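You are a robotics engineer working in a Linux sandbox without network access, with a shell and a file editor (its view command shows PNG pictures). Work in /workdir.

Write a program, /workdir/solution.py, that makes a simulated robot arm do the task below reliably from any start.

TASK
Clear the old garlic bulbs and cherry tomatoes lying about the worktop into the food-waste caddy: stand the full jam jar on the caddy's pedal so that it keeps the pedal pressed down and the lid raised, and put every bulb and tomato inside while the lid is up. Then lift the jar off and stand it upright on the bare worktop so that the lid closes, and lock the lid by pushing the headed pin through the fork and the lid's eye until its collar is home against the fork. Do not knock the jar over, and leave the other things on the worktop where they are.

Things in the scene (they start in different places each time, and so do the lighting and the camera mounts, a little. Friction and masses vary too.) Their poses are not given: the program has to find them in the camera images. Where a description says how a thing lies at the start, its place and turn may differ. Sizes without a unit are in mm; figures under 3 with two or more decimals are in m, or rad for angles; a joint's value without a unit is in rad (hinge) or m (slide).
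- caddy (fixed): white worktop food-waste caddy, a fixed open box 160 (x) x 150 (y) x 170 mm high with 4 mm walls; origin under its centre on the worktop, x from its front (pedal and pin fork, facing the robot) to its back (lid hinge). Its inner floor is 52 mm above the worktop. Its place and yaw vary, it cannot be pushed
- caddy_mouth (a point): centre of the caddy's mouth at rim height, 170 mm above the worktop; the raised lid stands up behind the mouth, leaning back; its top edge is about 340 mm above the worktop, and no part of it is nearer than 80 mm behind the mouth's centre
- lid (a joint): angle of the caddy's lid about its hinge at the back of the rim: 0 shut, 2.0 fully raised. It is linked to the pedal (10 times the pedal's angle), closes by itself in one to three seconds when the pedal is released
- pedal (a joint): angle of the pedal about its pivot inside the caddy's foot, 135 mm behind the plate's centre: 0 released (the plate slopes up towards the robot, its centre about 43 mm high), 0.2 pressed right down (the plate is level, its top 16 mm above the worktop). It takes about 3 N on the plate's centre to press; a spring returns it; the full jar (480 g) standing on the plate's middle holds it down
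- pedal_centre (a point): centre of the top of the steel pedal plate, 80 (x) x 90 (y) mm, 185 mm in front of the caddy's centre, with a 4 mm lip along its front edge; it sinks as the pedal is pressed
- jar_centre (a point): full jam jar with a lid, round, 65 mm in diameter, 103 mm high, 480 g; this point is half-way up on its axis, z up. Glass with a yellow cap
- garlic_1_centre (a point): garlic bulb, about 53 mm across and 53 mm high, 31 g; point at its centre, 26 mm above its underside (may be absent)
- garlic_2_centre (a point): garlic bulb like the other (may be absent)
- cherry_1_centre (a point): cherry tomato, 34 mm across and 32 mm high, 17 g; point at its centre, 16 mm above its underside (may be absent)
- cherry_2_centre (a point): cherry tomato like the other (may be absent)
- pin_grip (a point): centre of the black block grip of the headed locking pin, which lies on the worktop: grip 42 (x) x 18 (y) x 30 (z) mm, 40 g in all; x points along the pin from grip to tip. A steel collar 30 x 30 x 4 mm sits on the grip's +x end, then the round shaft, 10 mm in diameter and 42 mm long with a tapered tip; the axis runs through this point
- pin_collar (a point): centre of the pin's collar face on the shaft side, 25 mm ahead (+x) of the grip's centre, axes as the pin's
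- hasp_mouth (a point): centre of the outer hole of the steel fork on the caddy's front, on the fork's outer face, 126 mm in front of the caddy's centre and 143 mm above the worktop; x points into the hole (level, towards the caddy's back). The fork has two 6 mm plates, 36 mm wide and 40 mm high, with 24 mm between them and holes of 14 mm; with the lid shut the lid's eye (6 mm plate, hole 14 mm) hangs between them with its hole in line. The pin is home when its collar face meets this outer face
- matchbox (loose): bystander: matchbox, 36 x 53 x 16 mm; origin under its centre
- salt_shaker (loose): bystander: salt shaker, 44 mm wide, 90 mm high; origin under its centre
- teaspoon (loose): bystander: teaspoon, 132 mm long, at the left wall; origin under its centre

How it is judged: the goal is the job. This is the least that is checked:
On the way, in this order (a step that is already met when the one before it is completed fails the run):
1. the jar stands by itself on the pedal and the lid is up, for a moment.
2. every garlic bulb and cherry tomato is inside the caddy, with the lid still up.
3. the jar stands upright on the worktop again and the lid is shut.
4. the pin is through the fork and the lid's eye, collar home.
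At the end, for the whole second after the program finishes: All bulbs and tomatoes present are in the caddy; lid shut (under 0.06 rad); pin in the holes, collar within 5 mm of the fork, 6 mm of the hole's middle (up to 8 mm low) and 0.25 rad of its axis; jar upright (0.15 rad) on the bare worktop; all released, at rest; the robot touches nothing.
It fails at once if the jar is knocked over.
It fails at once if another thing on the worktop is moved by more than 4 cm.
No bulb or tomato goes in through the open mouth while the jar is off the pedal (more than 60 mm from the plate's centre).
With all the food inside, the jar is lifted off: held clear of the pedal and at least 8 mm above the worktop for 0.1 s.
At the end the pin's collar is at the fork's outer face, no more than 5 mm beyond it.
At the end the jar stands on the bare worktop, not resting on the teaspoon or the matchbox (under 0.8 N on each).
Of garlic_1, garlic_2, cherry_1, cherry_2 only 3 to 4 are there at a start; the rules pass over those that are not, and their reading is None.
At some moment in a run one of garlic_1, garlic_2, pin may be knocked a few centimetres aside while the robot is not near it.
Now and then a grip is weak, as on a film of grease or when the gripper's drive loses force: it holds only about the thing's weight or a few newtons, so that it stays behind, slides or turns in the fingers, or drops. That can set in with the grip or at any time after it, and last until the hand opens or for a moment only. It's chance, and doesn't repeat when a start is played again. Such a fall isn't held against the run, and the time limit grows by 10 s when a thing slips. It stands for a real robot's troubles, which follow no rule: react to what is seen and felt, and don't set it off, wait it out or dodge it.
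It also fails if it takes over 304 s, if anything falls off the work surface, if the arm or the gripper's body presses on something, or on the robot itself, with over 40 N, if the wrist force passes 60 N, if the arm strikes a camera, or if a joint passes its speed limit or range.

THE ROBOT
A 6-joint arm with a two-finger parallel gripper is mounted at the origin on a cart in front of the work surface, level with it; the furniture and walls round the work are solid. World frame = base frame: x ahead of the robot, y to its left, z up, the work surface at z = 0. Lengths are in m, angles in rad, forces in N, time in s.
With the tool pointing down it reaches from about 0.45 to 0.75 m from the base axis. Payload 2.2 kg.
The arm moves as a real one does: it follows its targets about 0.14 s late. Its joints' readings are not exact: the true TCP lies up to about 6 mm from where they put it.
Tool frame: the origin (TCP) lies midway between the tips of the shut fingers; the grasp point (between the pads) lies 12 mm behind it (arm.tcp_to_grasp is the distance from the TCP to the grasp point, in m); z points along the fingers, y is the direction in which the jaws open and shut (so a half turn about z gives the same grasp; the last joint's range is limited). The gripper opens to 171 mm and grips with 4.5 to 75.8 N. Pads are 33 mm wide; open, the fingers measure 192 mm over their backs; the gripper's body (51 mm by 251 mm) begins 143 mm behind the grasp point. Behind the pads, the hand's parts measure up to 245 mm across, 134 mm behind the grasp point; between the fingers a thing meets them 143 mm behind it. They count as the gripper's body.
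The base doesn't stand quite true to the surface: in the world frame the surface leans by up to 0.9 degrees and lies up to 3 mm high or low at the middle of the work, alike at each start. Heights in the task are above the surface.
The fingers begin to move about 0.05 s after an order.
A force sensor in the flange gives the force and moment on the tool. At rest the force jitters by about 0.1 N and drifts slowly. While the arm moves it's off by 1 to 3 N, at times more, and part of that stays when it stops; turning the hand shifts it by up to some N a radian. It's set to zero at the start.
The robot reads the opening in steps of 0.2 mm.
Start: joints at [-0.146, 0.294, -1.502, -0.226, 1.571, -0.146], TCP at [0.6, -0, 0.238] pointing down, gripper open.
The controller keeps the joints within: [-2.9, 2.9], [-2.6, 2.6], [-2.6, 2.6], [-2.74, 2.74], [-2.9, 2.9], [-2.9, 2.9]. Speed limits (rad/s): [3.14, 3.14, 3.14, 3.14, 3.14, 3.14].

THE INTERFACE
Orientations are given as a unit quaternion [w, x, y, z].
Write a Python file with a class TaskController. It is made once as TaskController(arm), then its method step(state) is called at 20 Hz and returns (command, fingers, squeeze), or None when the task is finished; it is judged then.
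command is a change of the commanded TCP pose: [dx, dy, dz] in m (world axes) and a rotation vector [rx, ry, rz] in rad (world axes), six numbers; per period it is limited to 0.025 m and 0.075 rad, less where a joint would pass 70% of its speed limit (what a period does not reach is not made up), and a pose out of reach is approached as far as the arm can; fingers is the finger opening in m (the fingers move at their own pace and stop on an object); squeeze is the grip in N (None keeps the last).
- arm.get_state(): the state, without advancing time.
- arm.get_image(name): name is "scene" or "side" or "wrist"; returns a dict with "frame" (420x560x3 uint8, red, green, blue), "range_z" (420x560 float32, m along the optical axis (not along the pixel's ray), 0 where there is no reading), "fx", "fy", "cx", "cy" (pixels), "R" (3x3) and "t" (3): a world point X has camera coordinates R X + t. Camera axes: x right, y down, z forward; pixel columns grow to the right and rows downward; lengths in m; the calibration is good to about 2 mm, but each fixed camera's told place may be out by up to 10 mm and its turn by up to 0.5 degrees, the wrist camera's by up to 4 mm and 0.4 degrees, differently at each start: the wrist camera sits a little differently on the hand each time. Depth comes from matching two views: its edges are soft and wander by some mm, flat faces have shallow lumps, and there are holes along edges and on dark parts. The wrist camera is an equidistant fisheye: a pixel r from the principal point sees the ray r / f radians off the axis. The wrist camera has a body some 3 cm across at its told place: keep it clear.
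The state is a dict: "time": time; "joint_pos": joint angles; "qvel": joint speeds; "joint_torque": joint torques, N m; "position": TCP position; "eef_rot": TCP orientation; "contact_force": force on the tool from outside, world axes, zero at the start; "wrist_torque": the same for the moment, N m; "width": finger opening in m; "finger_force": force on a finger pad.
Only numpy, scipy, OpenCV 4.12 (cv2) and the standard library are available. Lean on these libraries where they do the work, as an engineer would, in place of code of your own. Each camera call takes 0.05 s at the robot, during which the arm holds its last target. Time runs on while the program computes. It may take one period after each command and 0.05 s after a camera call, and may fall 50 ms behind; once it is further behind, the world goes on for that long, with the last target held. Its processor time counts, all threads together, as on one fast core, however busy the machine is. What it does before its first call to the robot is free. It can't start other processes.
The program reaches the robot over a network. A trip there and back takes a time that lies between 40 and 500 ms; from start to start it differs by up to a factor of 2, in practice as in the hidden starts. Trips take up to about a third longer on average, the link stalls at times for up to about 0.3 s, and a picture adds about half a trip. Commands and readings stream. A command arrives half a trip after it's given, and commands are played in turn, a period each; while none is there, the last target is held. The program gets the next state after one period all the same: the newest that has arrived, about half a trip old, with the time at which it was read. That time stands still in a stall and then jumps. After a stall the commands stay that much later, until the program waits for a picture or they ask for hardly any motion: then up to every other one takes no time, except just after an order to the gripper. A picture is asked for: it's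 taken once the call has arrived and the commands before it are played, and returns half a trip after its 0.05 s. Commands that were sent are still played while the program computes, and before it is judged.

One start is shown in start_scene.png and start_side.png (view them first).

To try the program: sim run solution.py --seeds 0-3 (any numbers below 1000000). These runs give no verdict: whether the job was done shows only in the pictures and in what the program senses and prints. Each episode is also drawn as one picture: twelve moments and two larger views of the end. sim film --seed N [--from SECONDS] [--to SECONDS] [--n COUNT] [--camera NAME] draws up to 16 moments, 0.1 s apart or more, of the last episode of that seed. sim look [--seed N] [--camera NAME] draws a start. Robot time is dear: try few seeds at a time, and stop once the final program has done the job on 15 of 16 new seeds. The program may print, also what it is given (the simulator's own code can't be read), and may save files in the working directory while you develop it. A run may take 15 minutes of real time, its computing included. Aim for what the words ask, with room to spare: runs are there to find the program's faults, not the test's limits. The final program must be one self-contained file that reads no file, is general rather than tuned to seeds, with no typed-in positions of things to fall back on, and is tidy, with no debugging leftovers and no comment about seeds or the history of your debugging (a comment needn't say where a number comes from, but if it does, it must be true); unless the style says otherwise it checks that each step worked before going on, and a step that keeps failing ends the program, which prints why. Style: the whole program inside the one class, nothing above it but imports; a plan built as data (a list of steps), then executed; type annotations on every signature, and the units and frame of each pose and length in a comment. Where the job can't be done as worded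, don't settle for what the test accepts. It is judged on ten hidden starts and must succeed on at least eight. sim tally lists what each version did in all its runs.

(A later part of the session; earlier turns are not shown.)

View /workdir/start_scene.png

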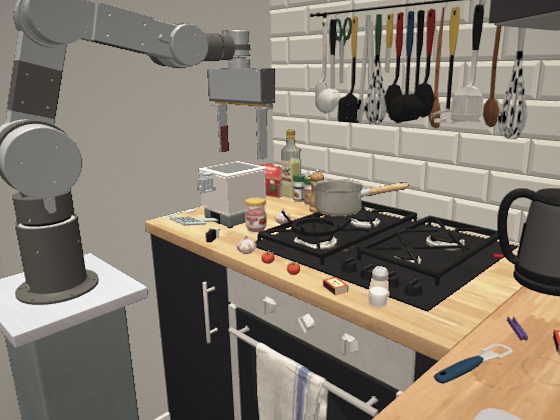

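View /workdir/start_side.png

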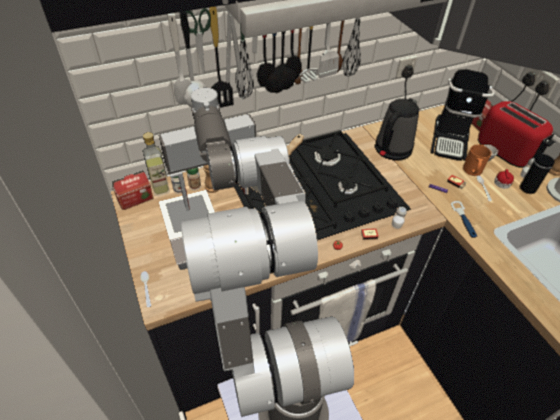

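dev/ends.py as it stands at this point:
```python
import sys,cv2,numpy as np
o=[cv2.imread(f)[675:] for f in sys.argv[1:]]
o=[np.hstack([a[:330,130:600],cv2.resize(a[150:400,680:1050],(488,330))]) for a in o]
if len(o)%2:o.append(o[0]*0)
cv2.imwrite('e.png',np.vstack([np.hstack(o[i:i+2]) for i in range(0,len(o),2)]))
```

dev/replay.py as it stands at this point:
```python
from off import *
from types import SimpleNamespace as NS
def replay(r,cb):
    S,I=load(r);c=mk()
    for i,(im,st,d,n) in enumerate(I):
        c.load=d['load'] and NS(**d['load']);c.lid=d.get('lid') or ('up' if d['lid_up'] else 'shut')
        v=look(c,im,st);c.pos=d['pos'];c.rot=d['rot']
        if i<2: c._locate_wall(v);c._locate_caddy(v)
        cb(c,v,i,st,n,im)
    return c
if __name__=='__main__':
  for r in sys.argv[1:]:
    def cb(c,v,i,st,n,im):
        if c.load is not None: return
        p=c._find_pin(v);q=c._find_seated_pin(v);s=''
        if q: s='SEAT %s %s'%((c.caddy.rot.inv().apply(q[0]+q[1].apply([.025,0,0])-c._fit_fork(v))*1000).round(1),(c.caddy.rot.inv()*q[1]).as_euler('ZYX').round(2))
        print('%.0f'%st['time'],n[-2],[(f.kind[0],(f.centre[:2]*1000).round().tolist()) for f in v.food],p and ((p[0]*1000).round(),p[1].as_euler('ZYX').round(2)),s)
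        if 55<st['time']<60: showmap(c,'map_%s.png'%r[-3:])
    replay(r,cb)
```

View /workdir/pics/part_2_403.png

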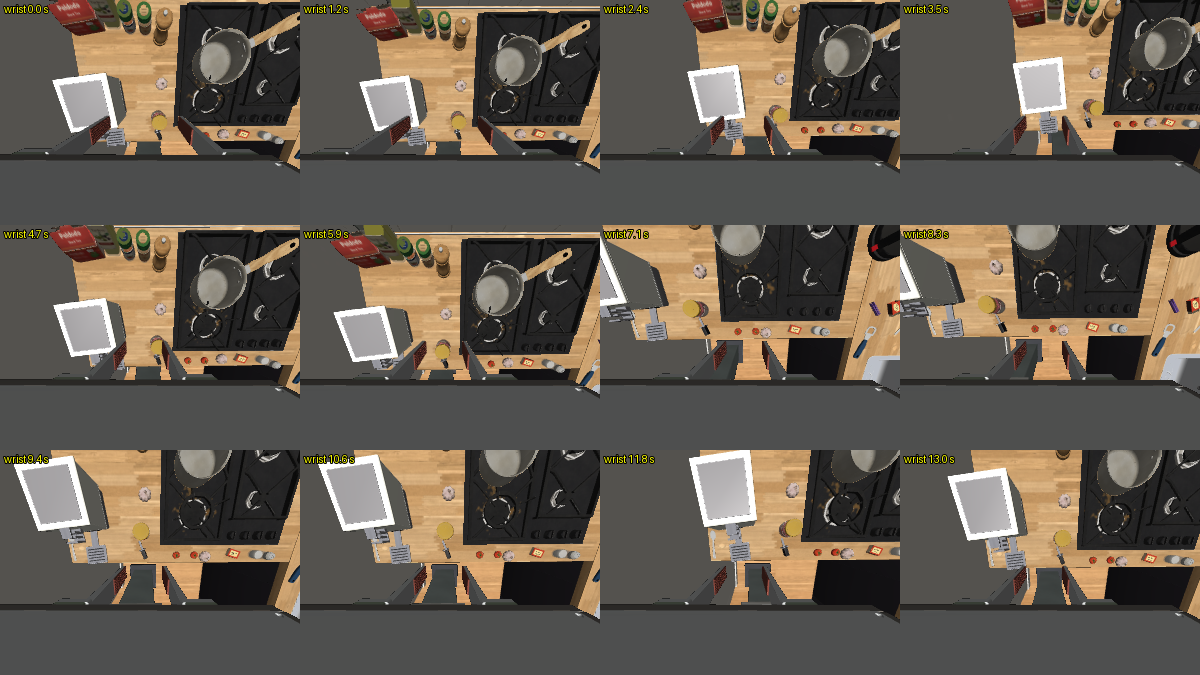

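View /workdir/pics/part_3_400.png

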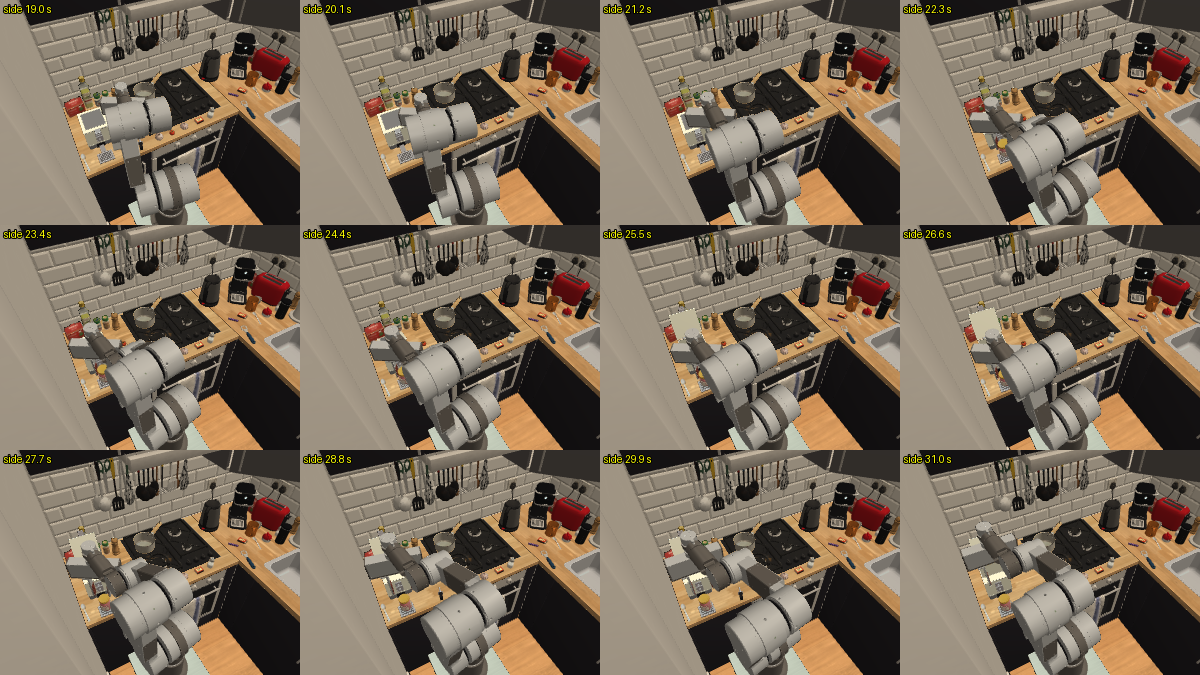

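```bash
cd /workdir && sim run solution.py --seeds 404-407 && python3 dev/ends.py pics/film_*_40[4-7].png
```

View /workdir/e.png

```text
seed 404: ran (140.17 s, 2.23 s of it while the program computed)
  peaks (forces smoothed over 0.04 s; joint_speed as a share of its limit): {'wrist_N': 9.85, 'joint_speed': 0.31}
  printed:
    [  11.8 s] found ['garlic', 'garlic', 'tomato', 'tomato']
    [  11.9 s] done: survey the worktop
    [  31.8 s] done: stand the jar on the pedal
    [  94.7 s] done: bin the food
    [ 116.1 s] done: stand the jar on the worktop
    [ 138.2 s] the collar's centre is 1.9 mm from the fork
    [ 138.2 s] done: pin the lid
seed 405: ran (162.58 s, 5.88 s of it while the program computed)
  peaks (forces smoothed over 0.04 s; joint_speed as a share of its limit): {'wrist_N': 11.11, 'joint_speed': 0.28}
  printed:
    [  11.2 s] found ['garlic', 'garlic', 'tomato']
    [  11.2 s] done: survey the worktop
    [  30.5 s] done: stand the jar on the pedal
    [  78.2 s] done: bin the food
    [  98.9 s] done: stand the jar on the worktop
    [ 106.6 s] pin the lid, try 1: the pin sits badly in the hand
    [ 117.4 s] pin the lid, try 2: the grip on the pin is weak
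    [ 130.9 s] pin the lid, try 3: the pin is not where it should be in the hand
    [ 160.6 s] the collar's centre is 2.0 mm from the fork
    [ 160.6 s] done: pin the lid
seed 406: ran (133.86 s, 3.62 s of it while the program computed)
  peaks (forces smoothed over 0.04 s; joint_speed as a share of its limit): {'wrist_N': 11.7, 'joint_speed': 0.29}
  printed:
    [  12.5 s] found ['garlic', 'tomato', 'tomato']
    [  12.5 s] done: survey the worktop
    [  33.9 s] done: stand the jar on the pedal
    [  83.2 s] done: bin the food
    [ 104.4 s] done: stand the jar on the worktop
    [ 105.9 s] pin the lid, try 1: there is no clear route
    [ 131.9 s] the collar's centre is -0.7 mm from the fork
    [ 131.9 s] done: pin the lid
seed 407: ran (139.43 s, 1.69 s of it while the program computed)
  peaks (forces smoothed over 0.04 s; joint_speed as a share of its limit): {'wrist_N': 10.5, 'joint_speed': 0.26}
  printed:
    [  11.4 s] found ['garlic', 'garlic', 'tomato', 'tomato']
    [  11.5 s] done: survey the worktop
    [  31.1 s] done: stand the jar on the pedal
    [  94.3 s] done: bin the food
    [ 115.5 s] done: stand the jar on the worktop
    [ 137.4 s] the collar's centre is 2.0 mm from the fork
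    [ 137.4 s] done: pin the lid
seed 404 drawn, picture: /workdir/pics/film_36_404.png
seed 405 drawn, picture: /workdir/pics/film_36_405.png
seed 406 drawn, picture: /workdir/pics/film_36_406.png
seed 407 drawn, picture: /workdir/pics/film_36_407.png
4 run
```

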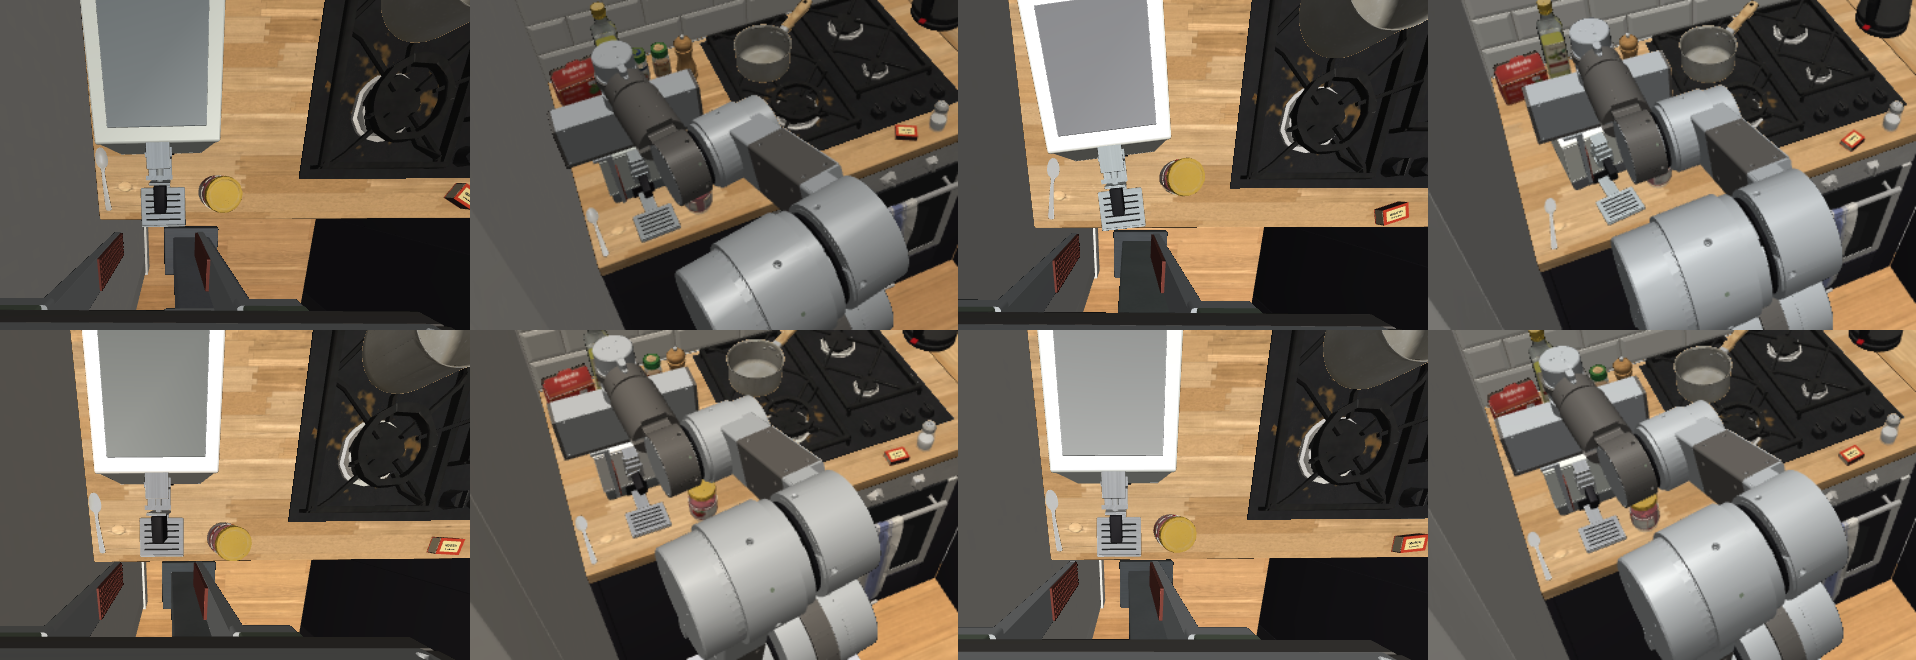

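```bash
cd /workdir && sim film --seed 405 --from 101 --to 146 --n 16 --camera wrist; sim film --seed 406 --from 102 --to 116 --n 12 --camera wrist
```

```text
picture: /workdir/pics/part_4_405.png
picture: /workdir/pics/part_5_406.png
```

View /workdir/pics/part_4_405.png

View /workdir/pics/part_5_406.png

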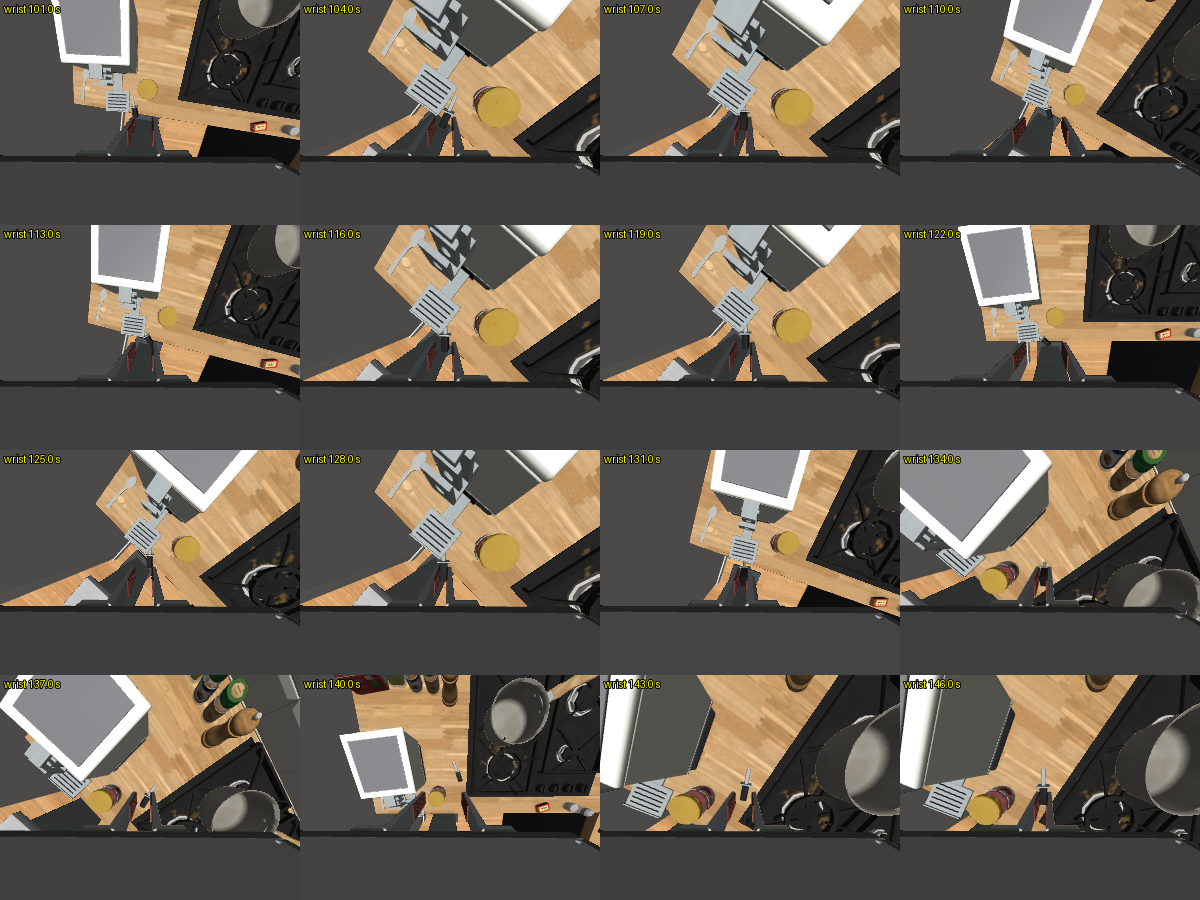

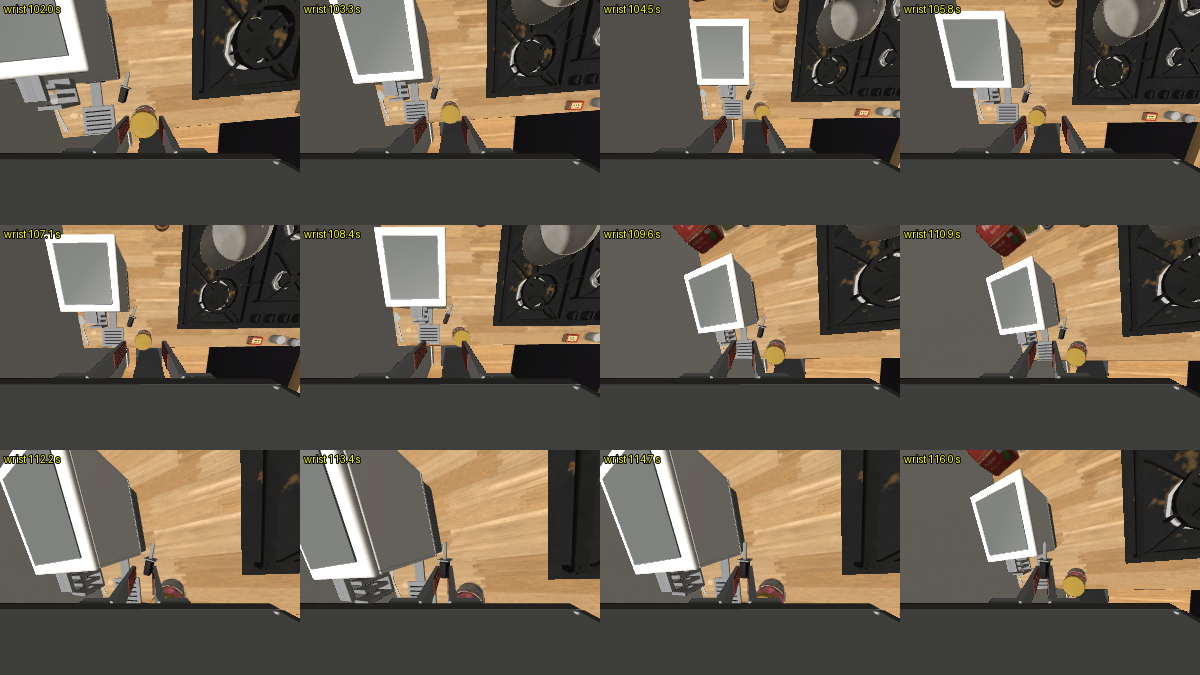

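```bash
cd /workdir/dev && ls ../data | head -40; cat > t12.py <<'E'
from replay import *
from scipy.spatial.transform import Rotation as R
import copy
r=sys.argv[1];rng=np.random.default_rng(int(sys.argv[2]))
snap=[]
class Stop(Exception):pass
def cb(c,v,i,st,n,im):
    if '_seek_pin' in n and '_lock_lid' in n: snap.append(c);raise Stop
try: replay(r,cb)
except Stop: pass
c=snap[0];p=c._find_pin(look(c,c.arm.im,c.state))
for q in c._pin_patch(*p)[0]: c._erase(q,.022)
print('caddy',c.caddy.pos,c.caddy.yaw,'jar',c.jar,c.lid)
st=dict(c.state);st['width']=.09;c.state=st;res={}
for k in range(70):
    xy=c._from_caddy([rng.uniform(-.2,-.03),rng.uniform(-.2,-.08),0])
    rot=R.from_euler('z',rng.uniform(-.9,.9));pos=xy+[0,0,.015]
    ob=c._obstacles()
    if any(ob[c._within(q,.016)].max()>.004 for q in c._pin_patch(pos,rot)[0]): continue
    t=pos[:2]+rng.normal(0,.03,2);s=np.r_[max(t[0]-.06,np.sqrt(.44**2-t[1]**2)),t[1],.2]
    c.pos,c.rot=s,c.DOWN
    try:
        g=c._pin_grasp(pos,rot);c.opening=g.opening
        c._route(g.tcp+.07*c.UP,g.rot);out='ok %s'%g.fit
    except RuntimeError as e:
        out=str(e)
        if 'route' in out: print((c._to_caddy(pos)*1000).round(),rot.as_euler('ZYX')[0].round(2),s.round(3),g.tcp.round(3),(g.rot*c.DOWN.inv()).as_euler('ZXY').round(2),g.fit)
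    res[out]=res.get(out,0)+1
print(res)
E
ls ../data | sed 's/\(run_[0-9]*_[0-9]*\).*/\1/' | sort -u
```

```text
c1.pkl
c9.pkl
p2.pkl
probe_22197784.pkl
run_1799223365_1598.pkl
run_1799223580_1666.pkl
run_1799223580_1666.pkl.1
run_1799223886_1698.pkl
run_1799223886_1698.pkl.1
run_1799224131_1720.pkl
run_1799224131_1720.pkl.1
run_1799224593_1845.pkl
run_1799224593_1845.pkl.1
run_1799224593_1846.pkl
run_1799224593_1846.pkl.1
run_1799224593_1848.pkl
run_1799224593_1848.pkl.1
run_1799224593_1849.pkl
run_1799224593_1849.pkl.1
run_1799224902_2022.pkl
run_1799225044_2043.pkl
run_1799225044_2043.pkl.1
run_1799225217_2064.pkl
run_1799225217_2064.pkl.1
run_1799225389_2192.pkl
run_1799225389_2192.pkl.1
run_1799225389_2192.pkl.2
run_1799225389_2192.pkl.3
run_1799226052_2218.pkl
run_1799226052_2218.pkl.1
run_1799226544_2365.pkl
run_1799226544_2365.pkl.1
run_1799226773_2435.pkl
run_1799226773_2435.pkl.1
run_1799227386_2600.pkl
run_1799227386_2600.pkl.1
run_1799227386_2600.pkl.2
run_1799228195_2862.pkl
c1.pkl
c9.pkl
p2.pkl
probe_22197784.pkl
run_1799223365_1598
run_1799223580_1666
run_1799223886_1698
run_1799224131_1720
run_1799224593_1845
run_1799224593_1846
run_1799224593_1848
run_1799224593_1849
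run_1799224902_2022
run_1799225044_2043
run_1799225217_2064
run_1799225389_2192
run_1799226052_2218
run_1799226544_2365
run_1799226773_2435
run_1799227386_2600
run_1799228195_2862
```

```bash
cd /workdir/dev && for k in 1845 1846 1848 1849; do OMP_NUM_THREADS=1 python3 t12.py ../data/run_1799224593_$k $k > /tmp/g$k.txt 2>&1 & done; wait; cat /tmp/g18*.txt
```

```text
caddy [0.6244 0.1271 0.    ] 0.04060899033943548 jar [ 0.5818 -0.0167 -0.0004] shut
{'ok True': 25, 'ok False': 2}
caddy [0.6545 0.114  0.    ] -0.12945650688104388 jar [ 0.4647  0.0327 -0.0009] shut
{'ok False': 4, 'ok True': 37, 'there is no way to grip the pin': 2}
caddy [0.6383 0.1419 0.    ] -0.050347490761648704 jar [ 0.4577  0.0458 -0.0013] shut
{'ok True': 40, 'ok False': 5, 'there is no way to grip the pin': 1}
caddy [0.6217 0.1312 0.    ] 0.11524117210872138 jar [0.482  0.0099 0.    ] shut
{'ok False': 4, 'ok True': 28, 'there is no way to grip the pin': 1}
```

```bash
cd /workdir/dev && cat > t12.py <<'E'
from replay import *
from scipy.spatial.transform import Rotation as R
r='../data/run_1799224593_1846';rng=np.random.default_rng(int(sys.argv[1]))
snap=[]
class Stop(Exception):pass
def cb(c,v,i,st,n,im):
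    if '_seek_pin' in n and '_lock_lid' in n: snap.append(c);raise Stop
try: replay(r,cb)
except Stop: pass
c=snap[0];print(c.wall)
c.heights[(c.grid[...,1]>-.1)&(c.grid[...,0]<.8)]=0;H=c.heights.copy()
st=dict(c.state);st['width']=.09;c.state=st;res={}
for k in range(200):
    centre=np.array([rng.uniform(.615,.66),rng.uniform(.1,.2)]);yaw=rng.uniform(-.15,.15);rot=R.from_euler('z',yaw)
    c.caddy=NS(pos=np.r_[centre,0],rot=rot,yaw=yaw,grid=(c.grid-centre)@rot.as_matrix()[:2,:2])
    c.heights=H.copy();c.jar=c._from_caddy([rng.uniform(-.2,-.15),rng.uniform(-.15,-.1),0]);c._stamp(c.jar,.0325,.103)
    xy=c._from_caddy([rng.uniform(-.15,-.05),rng.uniform(-.14,-.07),0])
    rot=R.from_euler('z',rng.uniform(-.7,.7));pos=xy+[0,0,.015]
    ob=c._obstacles()
    if any(ob[c._within(q,.012)].max()>.004 for q in c._pin_patch(pos,rot)[0]): continue
    t=pos[:2]+rng.normal(0,.04,2);s=np.r_[max(t[0]-.06,np.sqrt(.44**2-t[1]**2)),min(t[1],c.wall@[t[0],1]-.152),.2]
    c.pos,c.rot=s,c.DOWN
    try:
        g=c._pin_grasp(pos,rot);c.opening=g.opening
        c._route(g.tcp+.07*c.UP,g.rot);out='ok %s'%g.fit
    except RuntimeError as e:
        out=str(e)
        if 'route' in out:
            rr=R.concatenate([g.rot]*7);pp=np.tile(g.tcp,(7,1));pp[:,2]=[.02,.1,.15,.2,.22,.25,.29]
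            print(centre.round(3),(c._to_caddy(pos)*1000).round(),rot.as_euler('ZYX')[0].round(2),s.round(3),g.tcp.round(3),(g.rot*c.DOWN.inv()).as_euler('ZXY').round(2),g.fit,c._reachable(pp,rr,0))
    res[out]=res.get(out,0)+1
print(res)
E
for k in 1 2 3 4; do OMP_NUM_THREADS=1 python3 t12.py $k > /tmp/h$k.txt 2>&1 & done; wait; cat /tmp/h?.txt
```

```text
[0.0048 0.3086]
{'ok False': 23, 'ok True': 53, 'there is no way to grip the pin': 13}
[0.0048 0.3086]
[0.638 0.196] [-63. -98.  15.] -0.67 [0.561 0.078 0.2  ] [0.621 0.065 0.012] [-0.67  0.    0.55] False [ True  True  True False False False False]
{'ok True': 54, 'ok False': 26, 'there is no way to grip the pin': 8, 'there is no clear route': 1}
[0.0048 0.3086]
[0.625 0.134] [-123.  -97.   15.] -0.26 [0.51  0.053 0.2  ] [0.505 0.026 0.012] [-0.26  0.   -0.55] False [ True False False False False False  True]
{'ok False': 32, 'ok True': 48, 'there is no way to grip the pin': 8, 'there is no clear route': 1}
[0.0048 0.3086]
{'ok False': 33, 'ok True': 54, 'there is no way to grip the pin': 13}
```

```bash
cd /workdir && sim run solution.py --seeds 408-411 && python3 dev/ends.py pics/film_*_40[89].png pics/film_*_41[01].png
```

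View /workdir/e.png

```text
seed 408: ran (130.72 s, 1.67 s of it while the program computed)
  peaks (forces smoothed over 0.04 s; joint_speed as a share of its limit): {'wrist_N': 10.65, 'joint_speed': 0.26}
  printed:
    [  11.1 s] found ['garlic', 'garlic', 'tomato']
    [  11.1 s] done: survey the worktop
    [  31.4 s] done: stand the jar on the pedal
    [  50.7 s] bin the food, try 1: the grip on the garlic is weak
    [  84.7 s] done: bin the food
    [ 107.5 s] done: stand the jar on the worktop
    [ 128.8 s] the collar's centre is 2.8 mm from the fork
    [ 128.8 s] done: pin the lid
seed 409: ran (122.4 s, 2.88 s of it while the program computed)
  peaks (forces smoothed over 0.04 s; joint_speed as a share of its limit): {'wrist_N': 10.21, 'joint_speed': 0.27}
  printed:
    [  11.9 s] found ['garlic', 'tomato', 'tomato']
    [  11.9 s] done: survey the worktop
    [  31.4 s] done: stand the jar on the pedal
    [  77.0 s] done: bin the food
    [  97.9 s] done: stand the jar on the worktop
    [ 120.4 s] the collar's centre is 1.9 mm from the fork
    [ 120.4 s] done: pin the lid
seed 410: ran (125.23 s, 1.64 s of it while the program computed)
  peaks (forces smoothed over 0.04 s; joint_speed as a share of its limit): {'wrist_N': 10.19, 'joint_speed': 0.27}
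  printed:
    [  11.0 s] found ['garlic', 'garlic', 'tomato']
    [  11.1 s] done: survey the worktop
    [  30.2 s] done: stand the jar on the pedal
    [  79.2 s] done: bin the food
    [ 101.5 s] done: stand the jar on the worktop
    [ 123.3 s] the collar's centre is -1.5 mm from the fork
    [ 123.3 s] done: pin the lid
seed 411: ran (138.47 s, 1.82 s of it while the program computed)
  peaks (forces smoothed over 0.04 s; joint_speed as a share of its limit): {'wrist_N': 9.23, 'joint_speed': 0.28}
  printed:
    [  11.4 s] found ['garlic', 'garlic', 'tomato', 'tomato']
    [  11.4 s] done: survey the worktop
    [  30.1 s] done: stand the jar on the pedal
    [  90.1 s] done: bin the food
    [ 114.3 s] done: stand the jar on the worktop
    [ 136.5 s] the collar's centre is 2.6 mm from the fork
    [ 136.5 s] done: pin the lid
seed 408 drawn, picture: /workdir/pics/film_40_408.png
seed 409 drawn, picture: /workdir/pics/film_40_409.png
seed 410 drawn, picture: /workdir/pics/film_40_410.png
seed 411 drawn, picture: /workdir/pics/film_40_411.png
4 run
```

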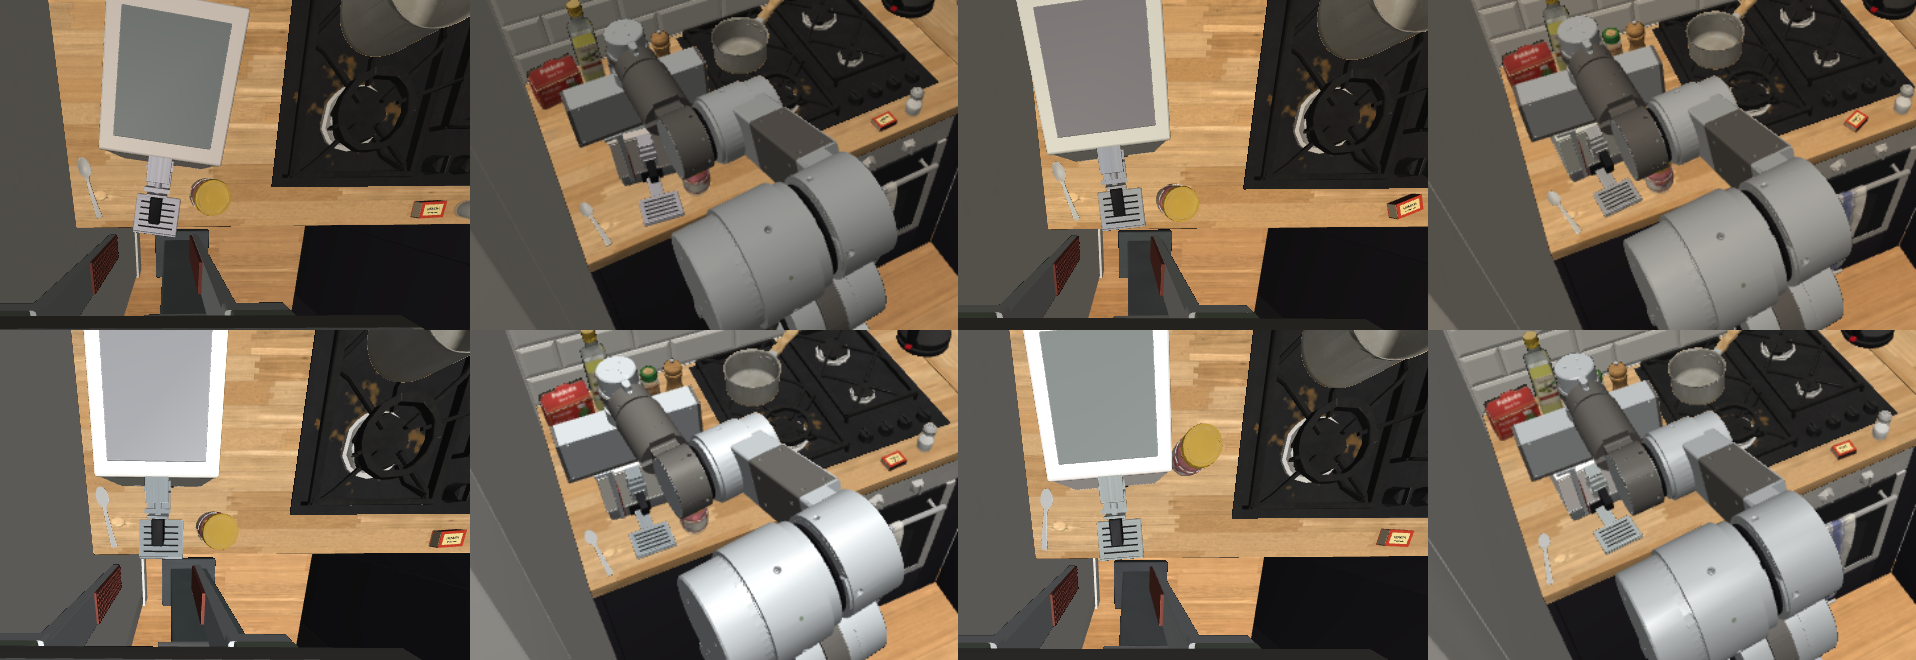

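```bash
cd /workdir && sim run solution.py --seeds 412-415 && python3 dev/ends.py pics/film_*_41[2-5].png; sim tally | tail -4; cmp solution.py dev/v2.py && awk 'length>100' solution.py | wc -l; grep -niE "seed|debug|TODO|open\(\"|imwrite|pickle" solution.py
```

View /workdir/e.png

```text
seed 412: ran (132.12 s, 1.65 s of it while the program computed)
  peaks (forces smoothed over 0.04 s; joint_speed as a share of its limit): {'wrist_N': 12.1, 'joint_speed': 0.3}
  printed:
    [  11.4 s] found ['garlic', 'tomato', 'tomato']
    [  11.5 s] done: survey the worktop
    [  35.7 s] done: stand the jar on the pedal
    [  85.4 s] done: bin the food
    [ 108.1 s] done: stand the jar on the worktop
    [ 130.1 s] the collar's centre is 2.5 mm from the fork
    [ 130.1 s] done: pin the lid
seed 413: ran (131.18 s, 1.52 s of it while the program computed)
  peaks (forces smoothed over 0.04 s; joint_speed as a share of its limit): {'wrist_N': 11.11, 'joint_speed': 0.28}
  printed:
    [  11.3 s] found ['garlic', 'garlic', 'tomato']
    [  11.4 s] done: survey the worktop
    [  31.3 s] done: stand the jar on the pedal
    [  51.5 s] bin the food, try 1: the tomato dropped on the way
    [  85.8 s] done: bin the food
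    [ 107.3 s] done: stand the jar on the worktop
    [ 129.2 s] the collar's centre is 2.1 mm from the fork
    [ 129.2 s] done: pin the lid
seed 414: ran (136.92 s, 1.89 s of it while the program computed)
  peaks (forces smoothed over 0.04 s; joint_speed as a share of its limit): {'wrist_N': 10.77, 'joint_speed': 0.28}
  printed:
    [  11.4 s] found ['garlic', 'garlic', 'tomato', 'tomato']
    [  11.4 s] done: survey the worktop
    [  30.1 s] done: stand the jar on the pedal
    [  92.4 s] done: bin the food
    [ 113.5 s] done: stand the jar on the worktop
    [ 134.9 s] the collar's centre is 2.3 mm from the fork
    [ 134.9 s] done: pin the lid
seed 415: ran (126.41 s, 3.27 s of it while the program computed)
  peaks (forces smoothed over 0.04 s; joint_speed as a share of its limit): {'wrist_N': 12.94, 'joint_speed': 0.27}
  printed:
    [  11.1 s] found ['garlic', 'garlic', 'tomato']
    [  11.2 s] done: survey the worktop
    [  31.8 s] done: stand the jar on the pedal
    [  78.6 s] done: bin the food
    [ 100.7 s] done: stand the jar on the worktop
    [ 124.4 s] the collar's centre is -1.1 mm from the fork
    [ 124.4 s] done: pin the lid
seed 412 drawn, picture: /workdir/pics/film_44_412.png
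seed 413 drawn, picture: /workdir/pics/film_44_413.png
seed 414 drawn, picture: /workdir/pics/film_44_414.png
seed 415 drawn, picture: /workdir/pics/film_44_415.png
4 run
version 14, dev/dbg.py: 1 runs, on seeds 201; peak wrist force 11 N, highest fall 46 mm
version 15, solution.py: 4 runs, on seeds 300-303; peak wrist force 12 N, highest fall 46 mm
version 16, dev/dbg2.py: 1 runs, on seeds 301; peak wrist force 3 N, highest fall 0 mm
version 17, solution.py as it stands: 17 runs, on seeds 301,400-415; peak wrist force 13 N, highest fall 52 mm
0
```

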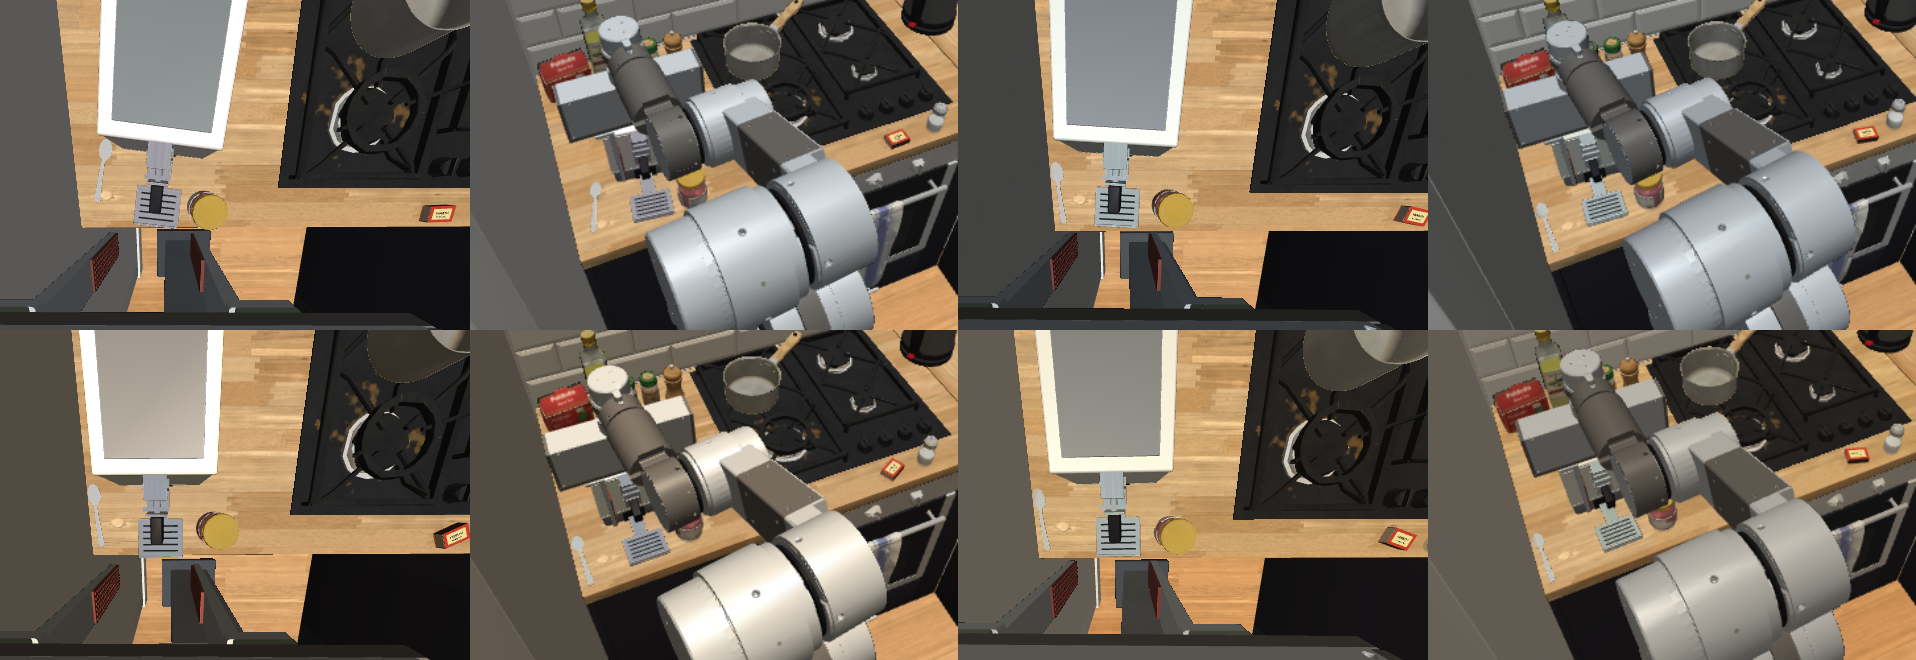

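```bash
cd /workdir && python3 - <<'E'
import subprocess,cv2,numpy as np,re
T={400:91.5,401:81.3,402:100,403:101.5,404:94.7,405:78.2,406:83.2,407:94.3,408:84.7,409:77,410:79.2,411:90.1,412:85.4,413:85.8,414:92.4,415:78.6}
rows=[]
for s,t in T.items():
    o=subprocess.run(f'sim film --seed {s} --from {t-8.2} --to {t-5.8} --n 4 --camera wrist',shell=True,capture_output=True,text=True).stdout
    a=cv2.imread(re.search(r'/\S+png',o).group(0));a=cv2.resize(a,(1200,int(a.shape[0]*1200/a.shape[1])))
    h=a.shape[0]
    r=np.hstack([a[:170,300*i+60:300*i+240] for i in range(4)]) if h<300 else cv2.resize(a,(720,170))
    r=r.copy();cv2.putText(r,str(s),(2,14),0,.5,(0,255,255),1);rows.append(r)
cv2.imwrite('m.png',np.vstack([np.hstack(rows[i:i+2]) for i in range(0,16,2)]))
E
sim film --seed 413 --from 46 --to 62 --n 16 --camera wrist
```

View /workdir/m.png

```text
picture: /workdir/pics/part_22_413.png
```

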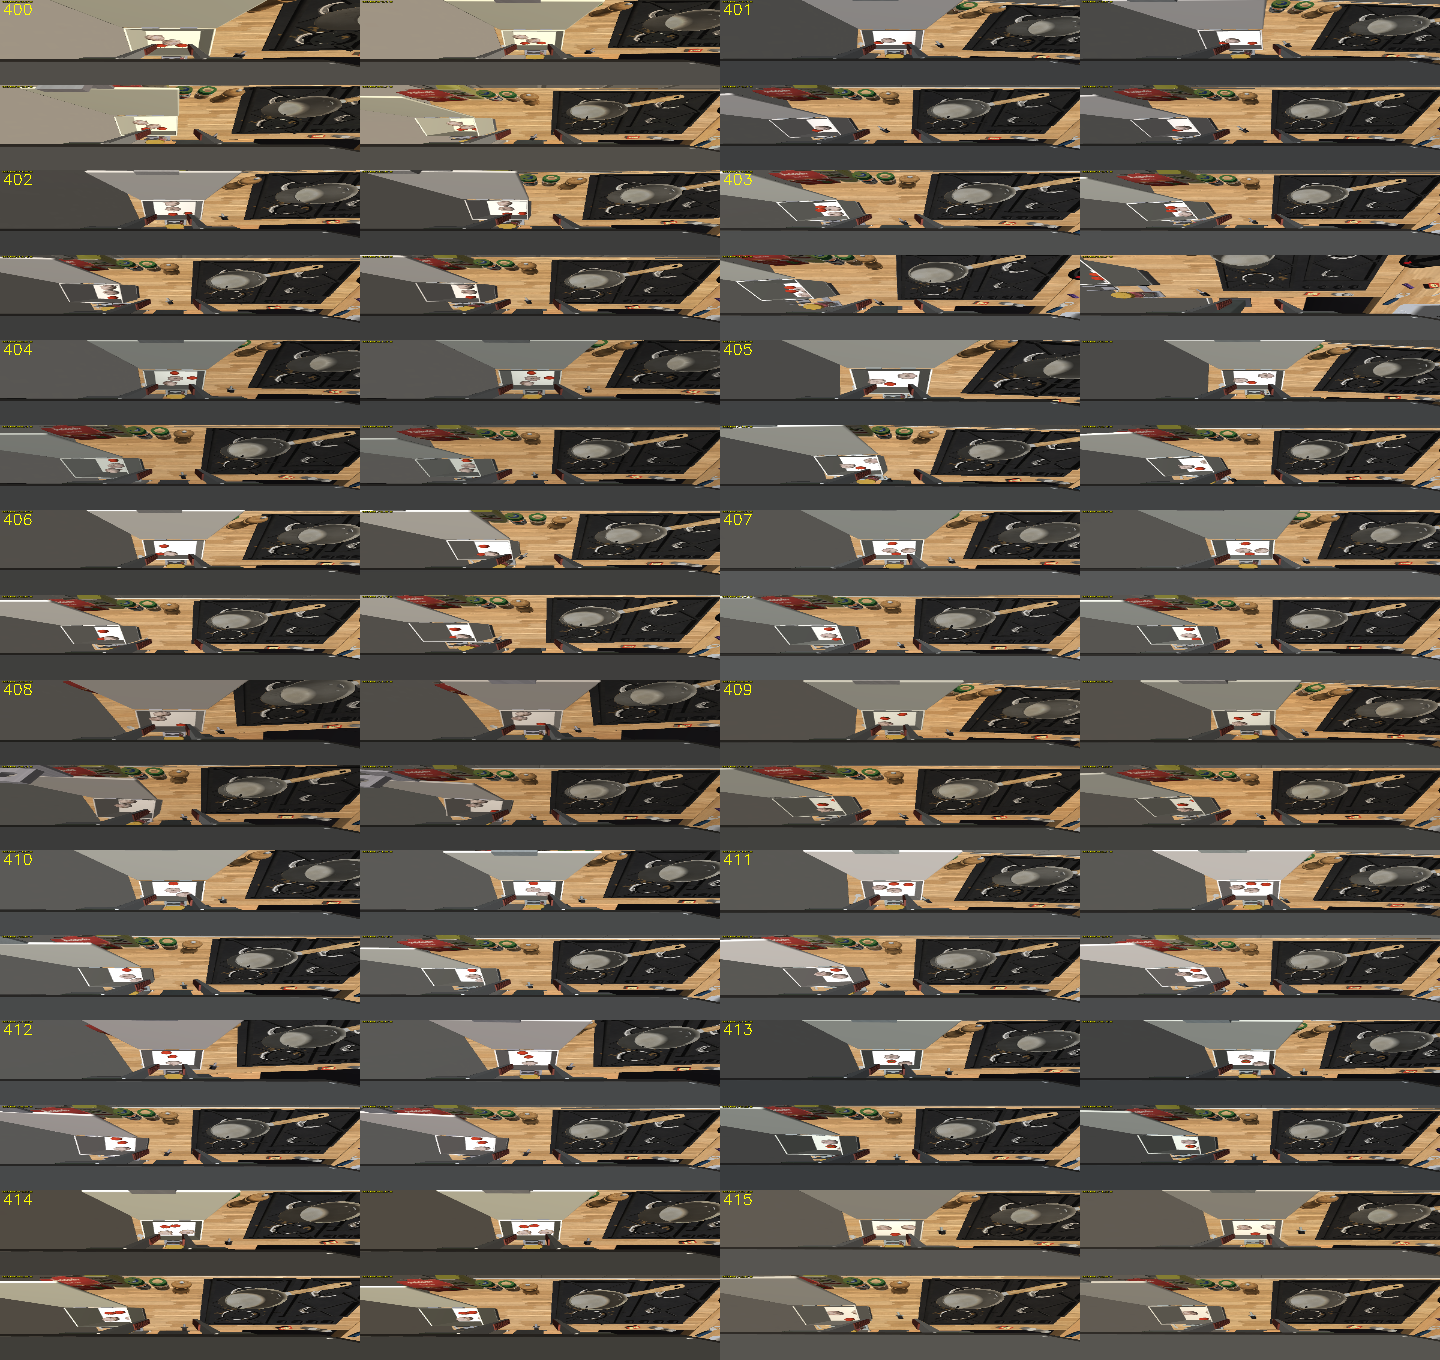

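View /workdir/pics/part_22_413.png

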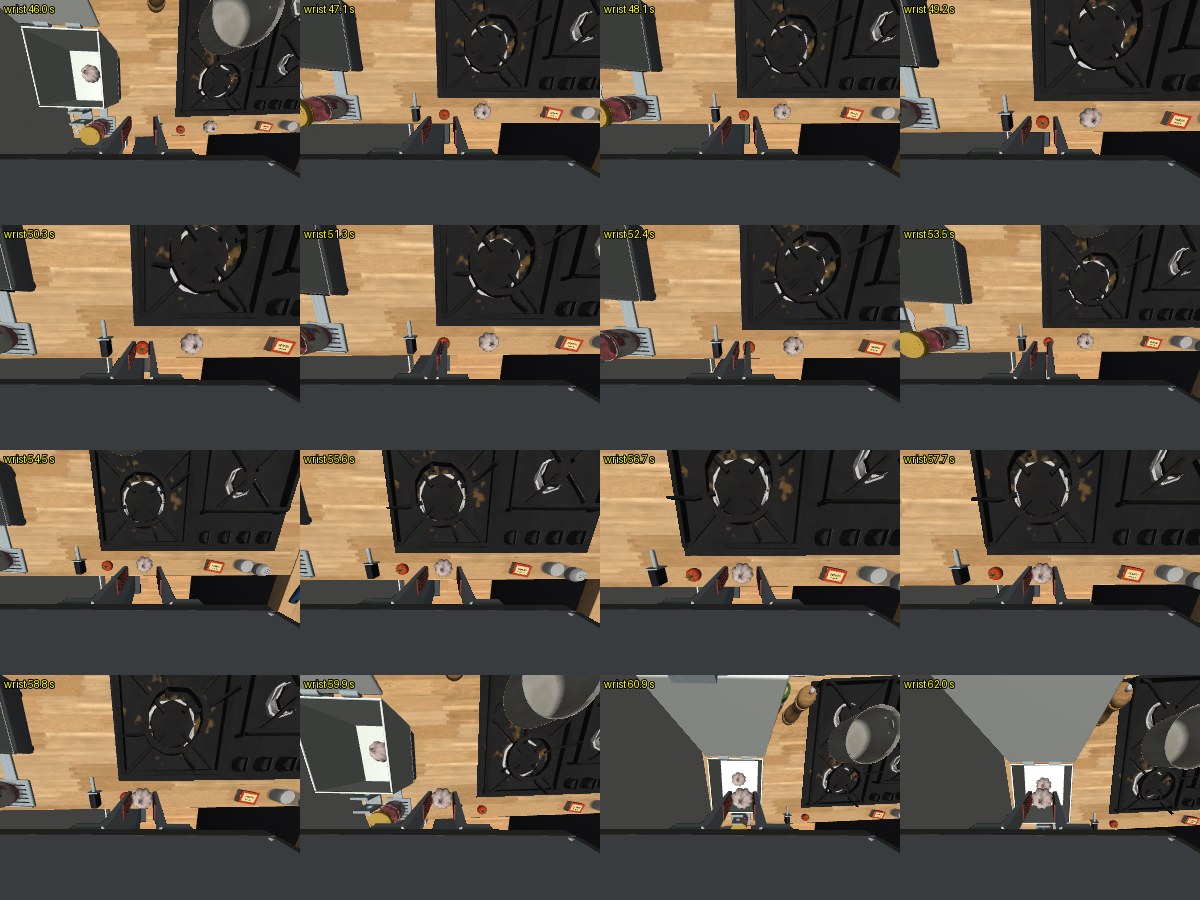

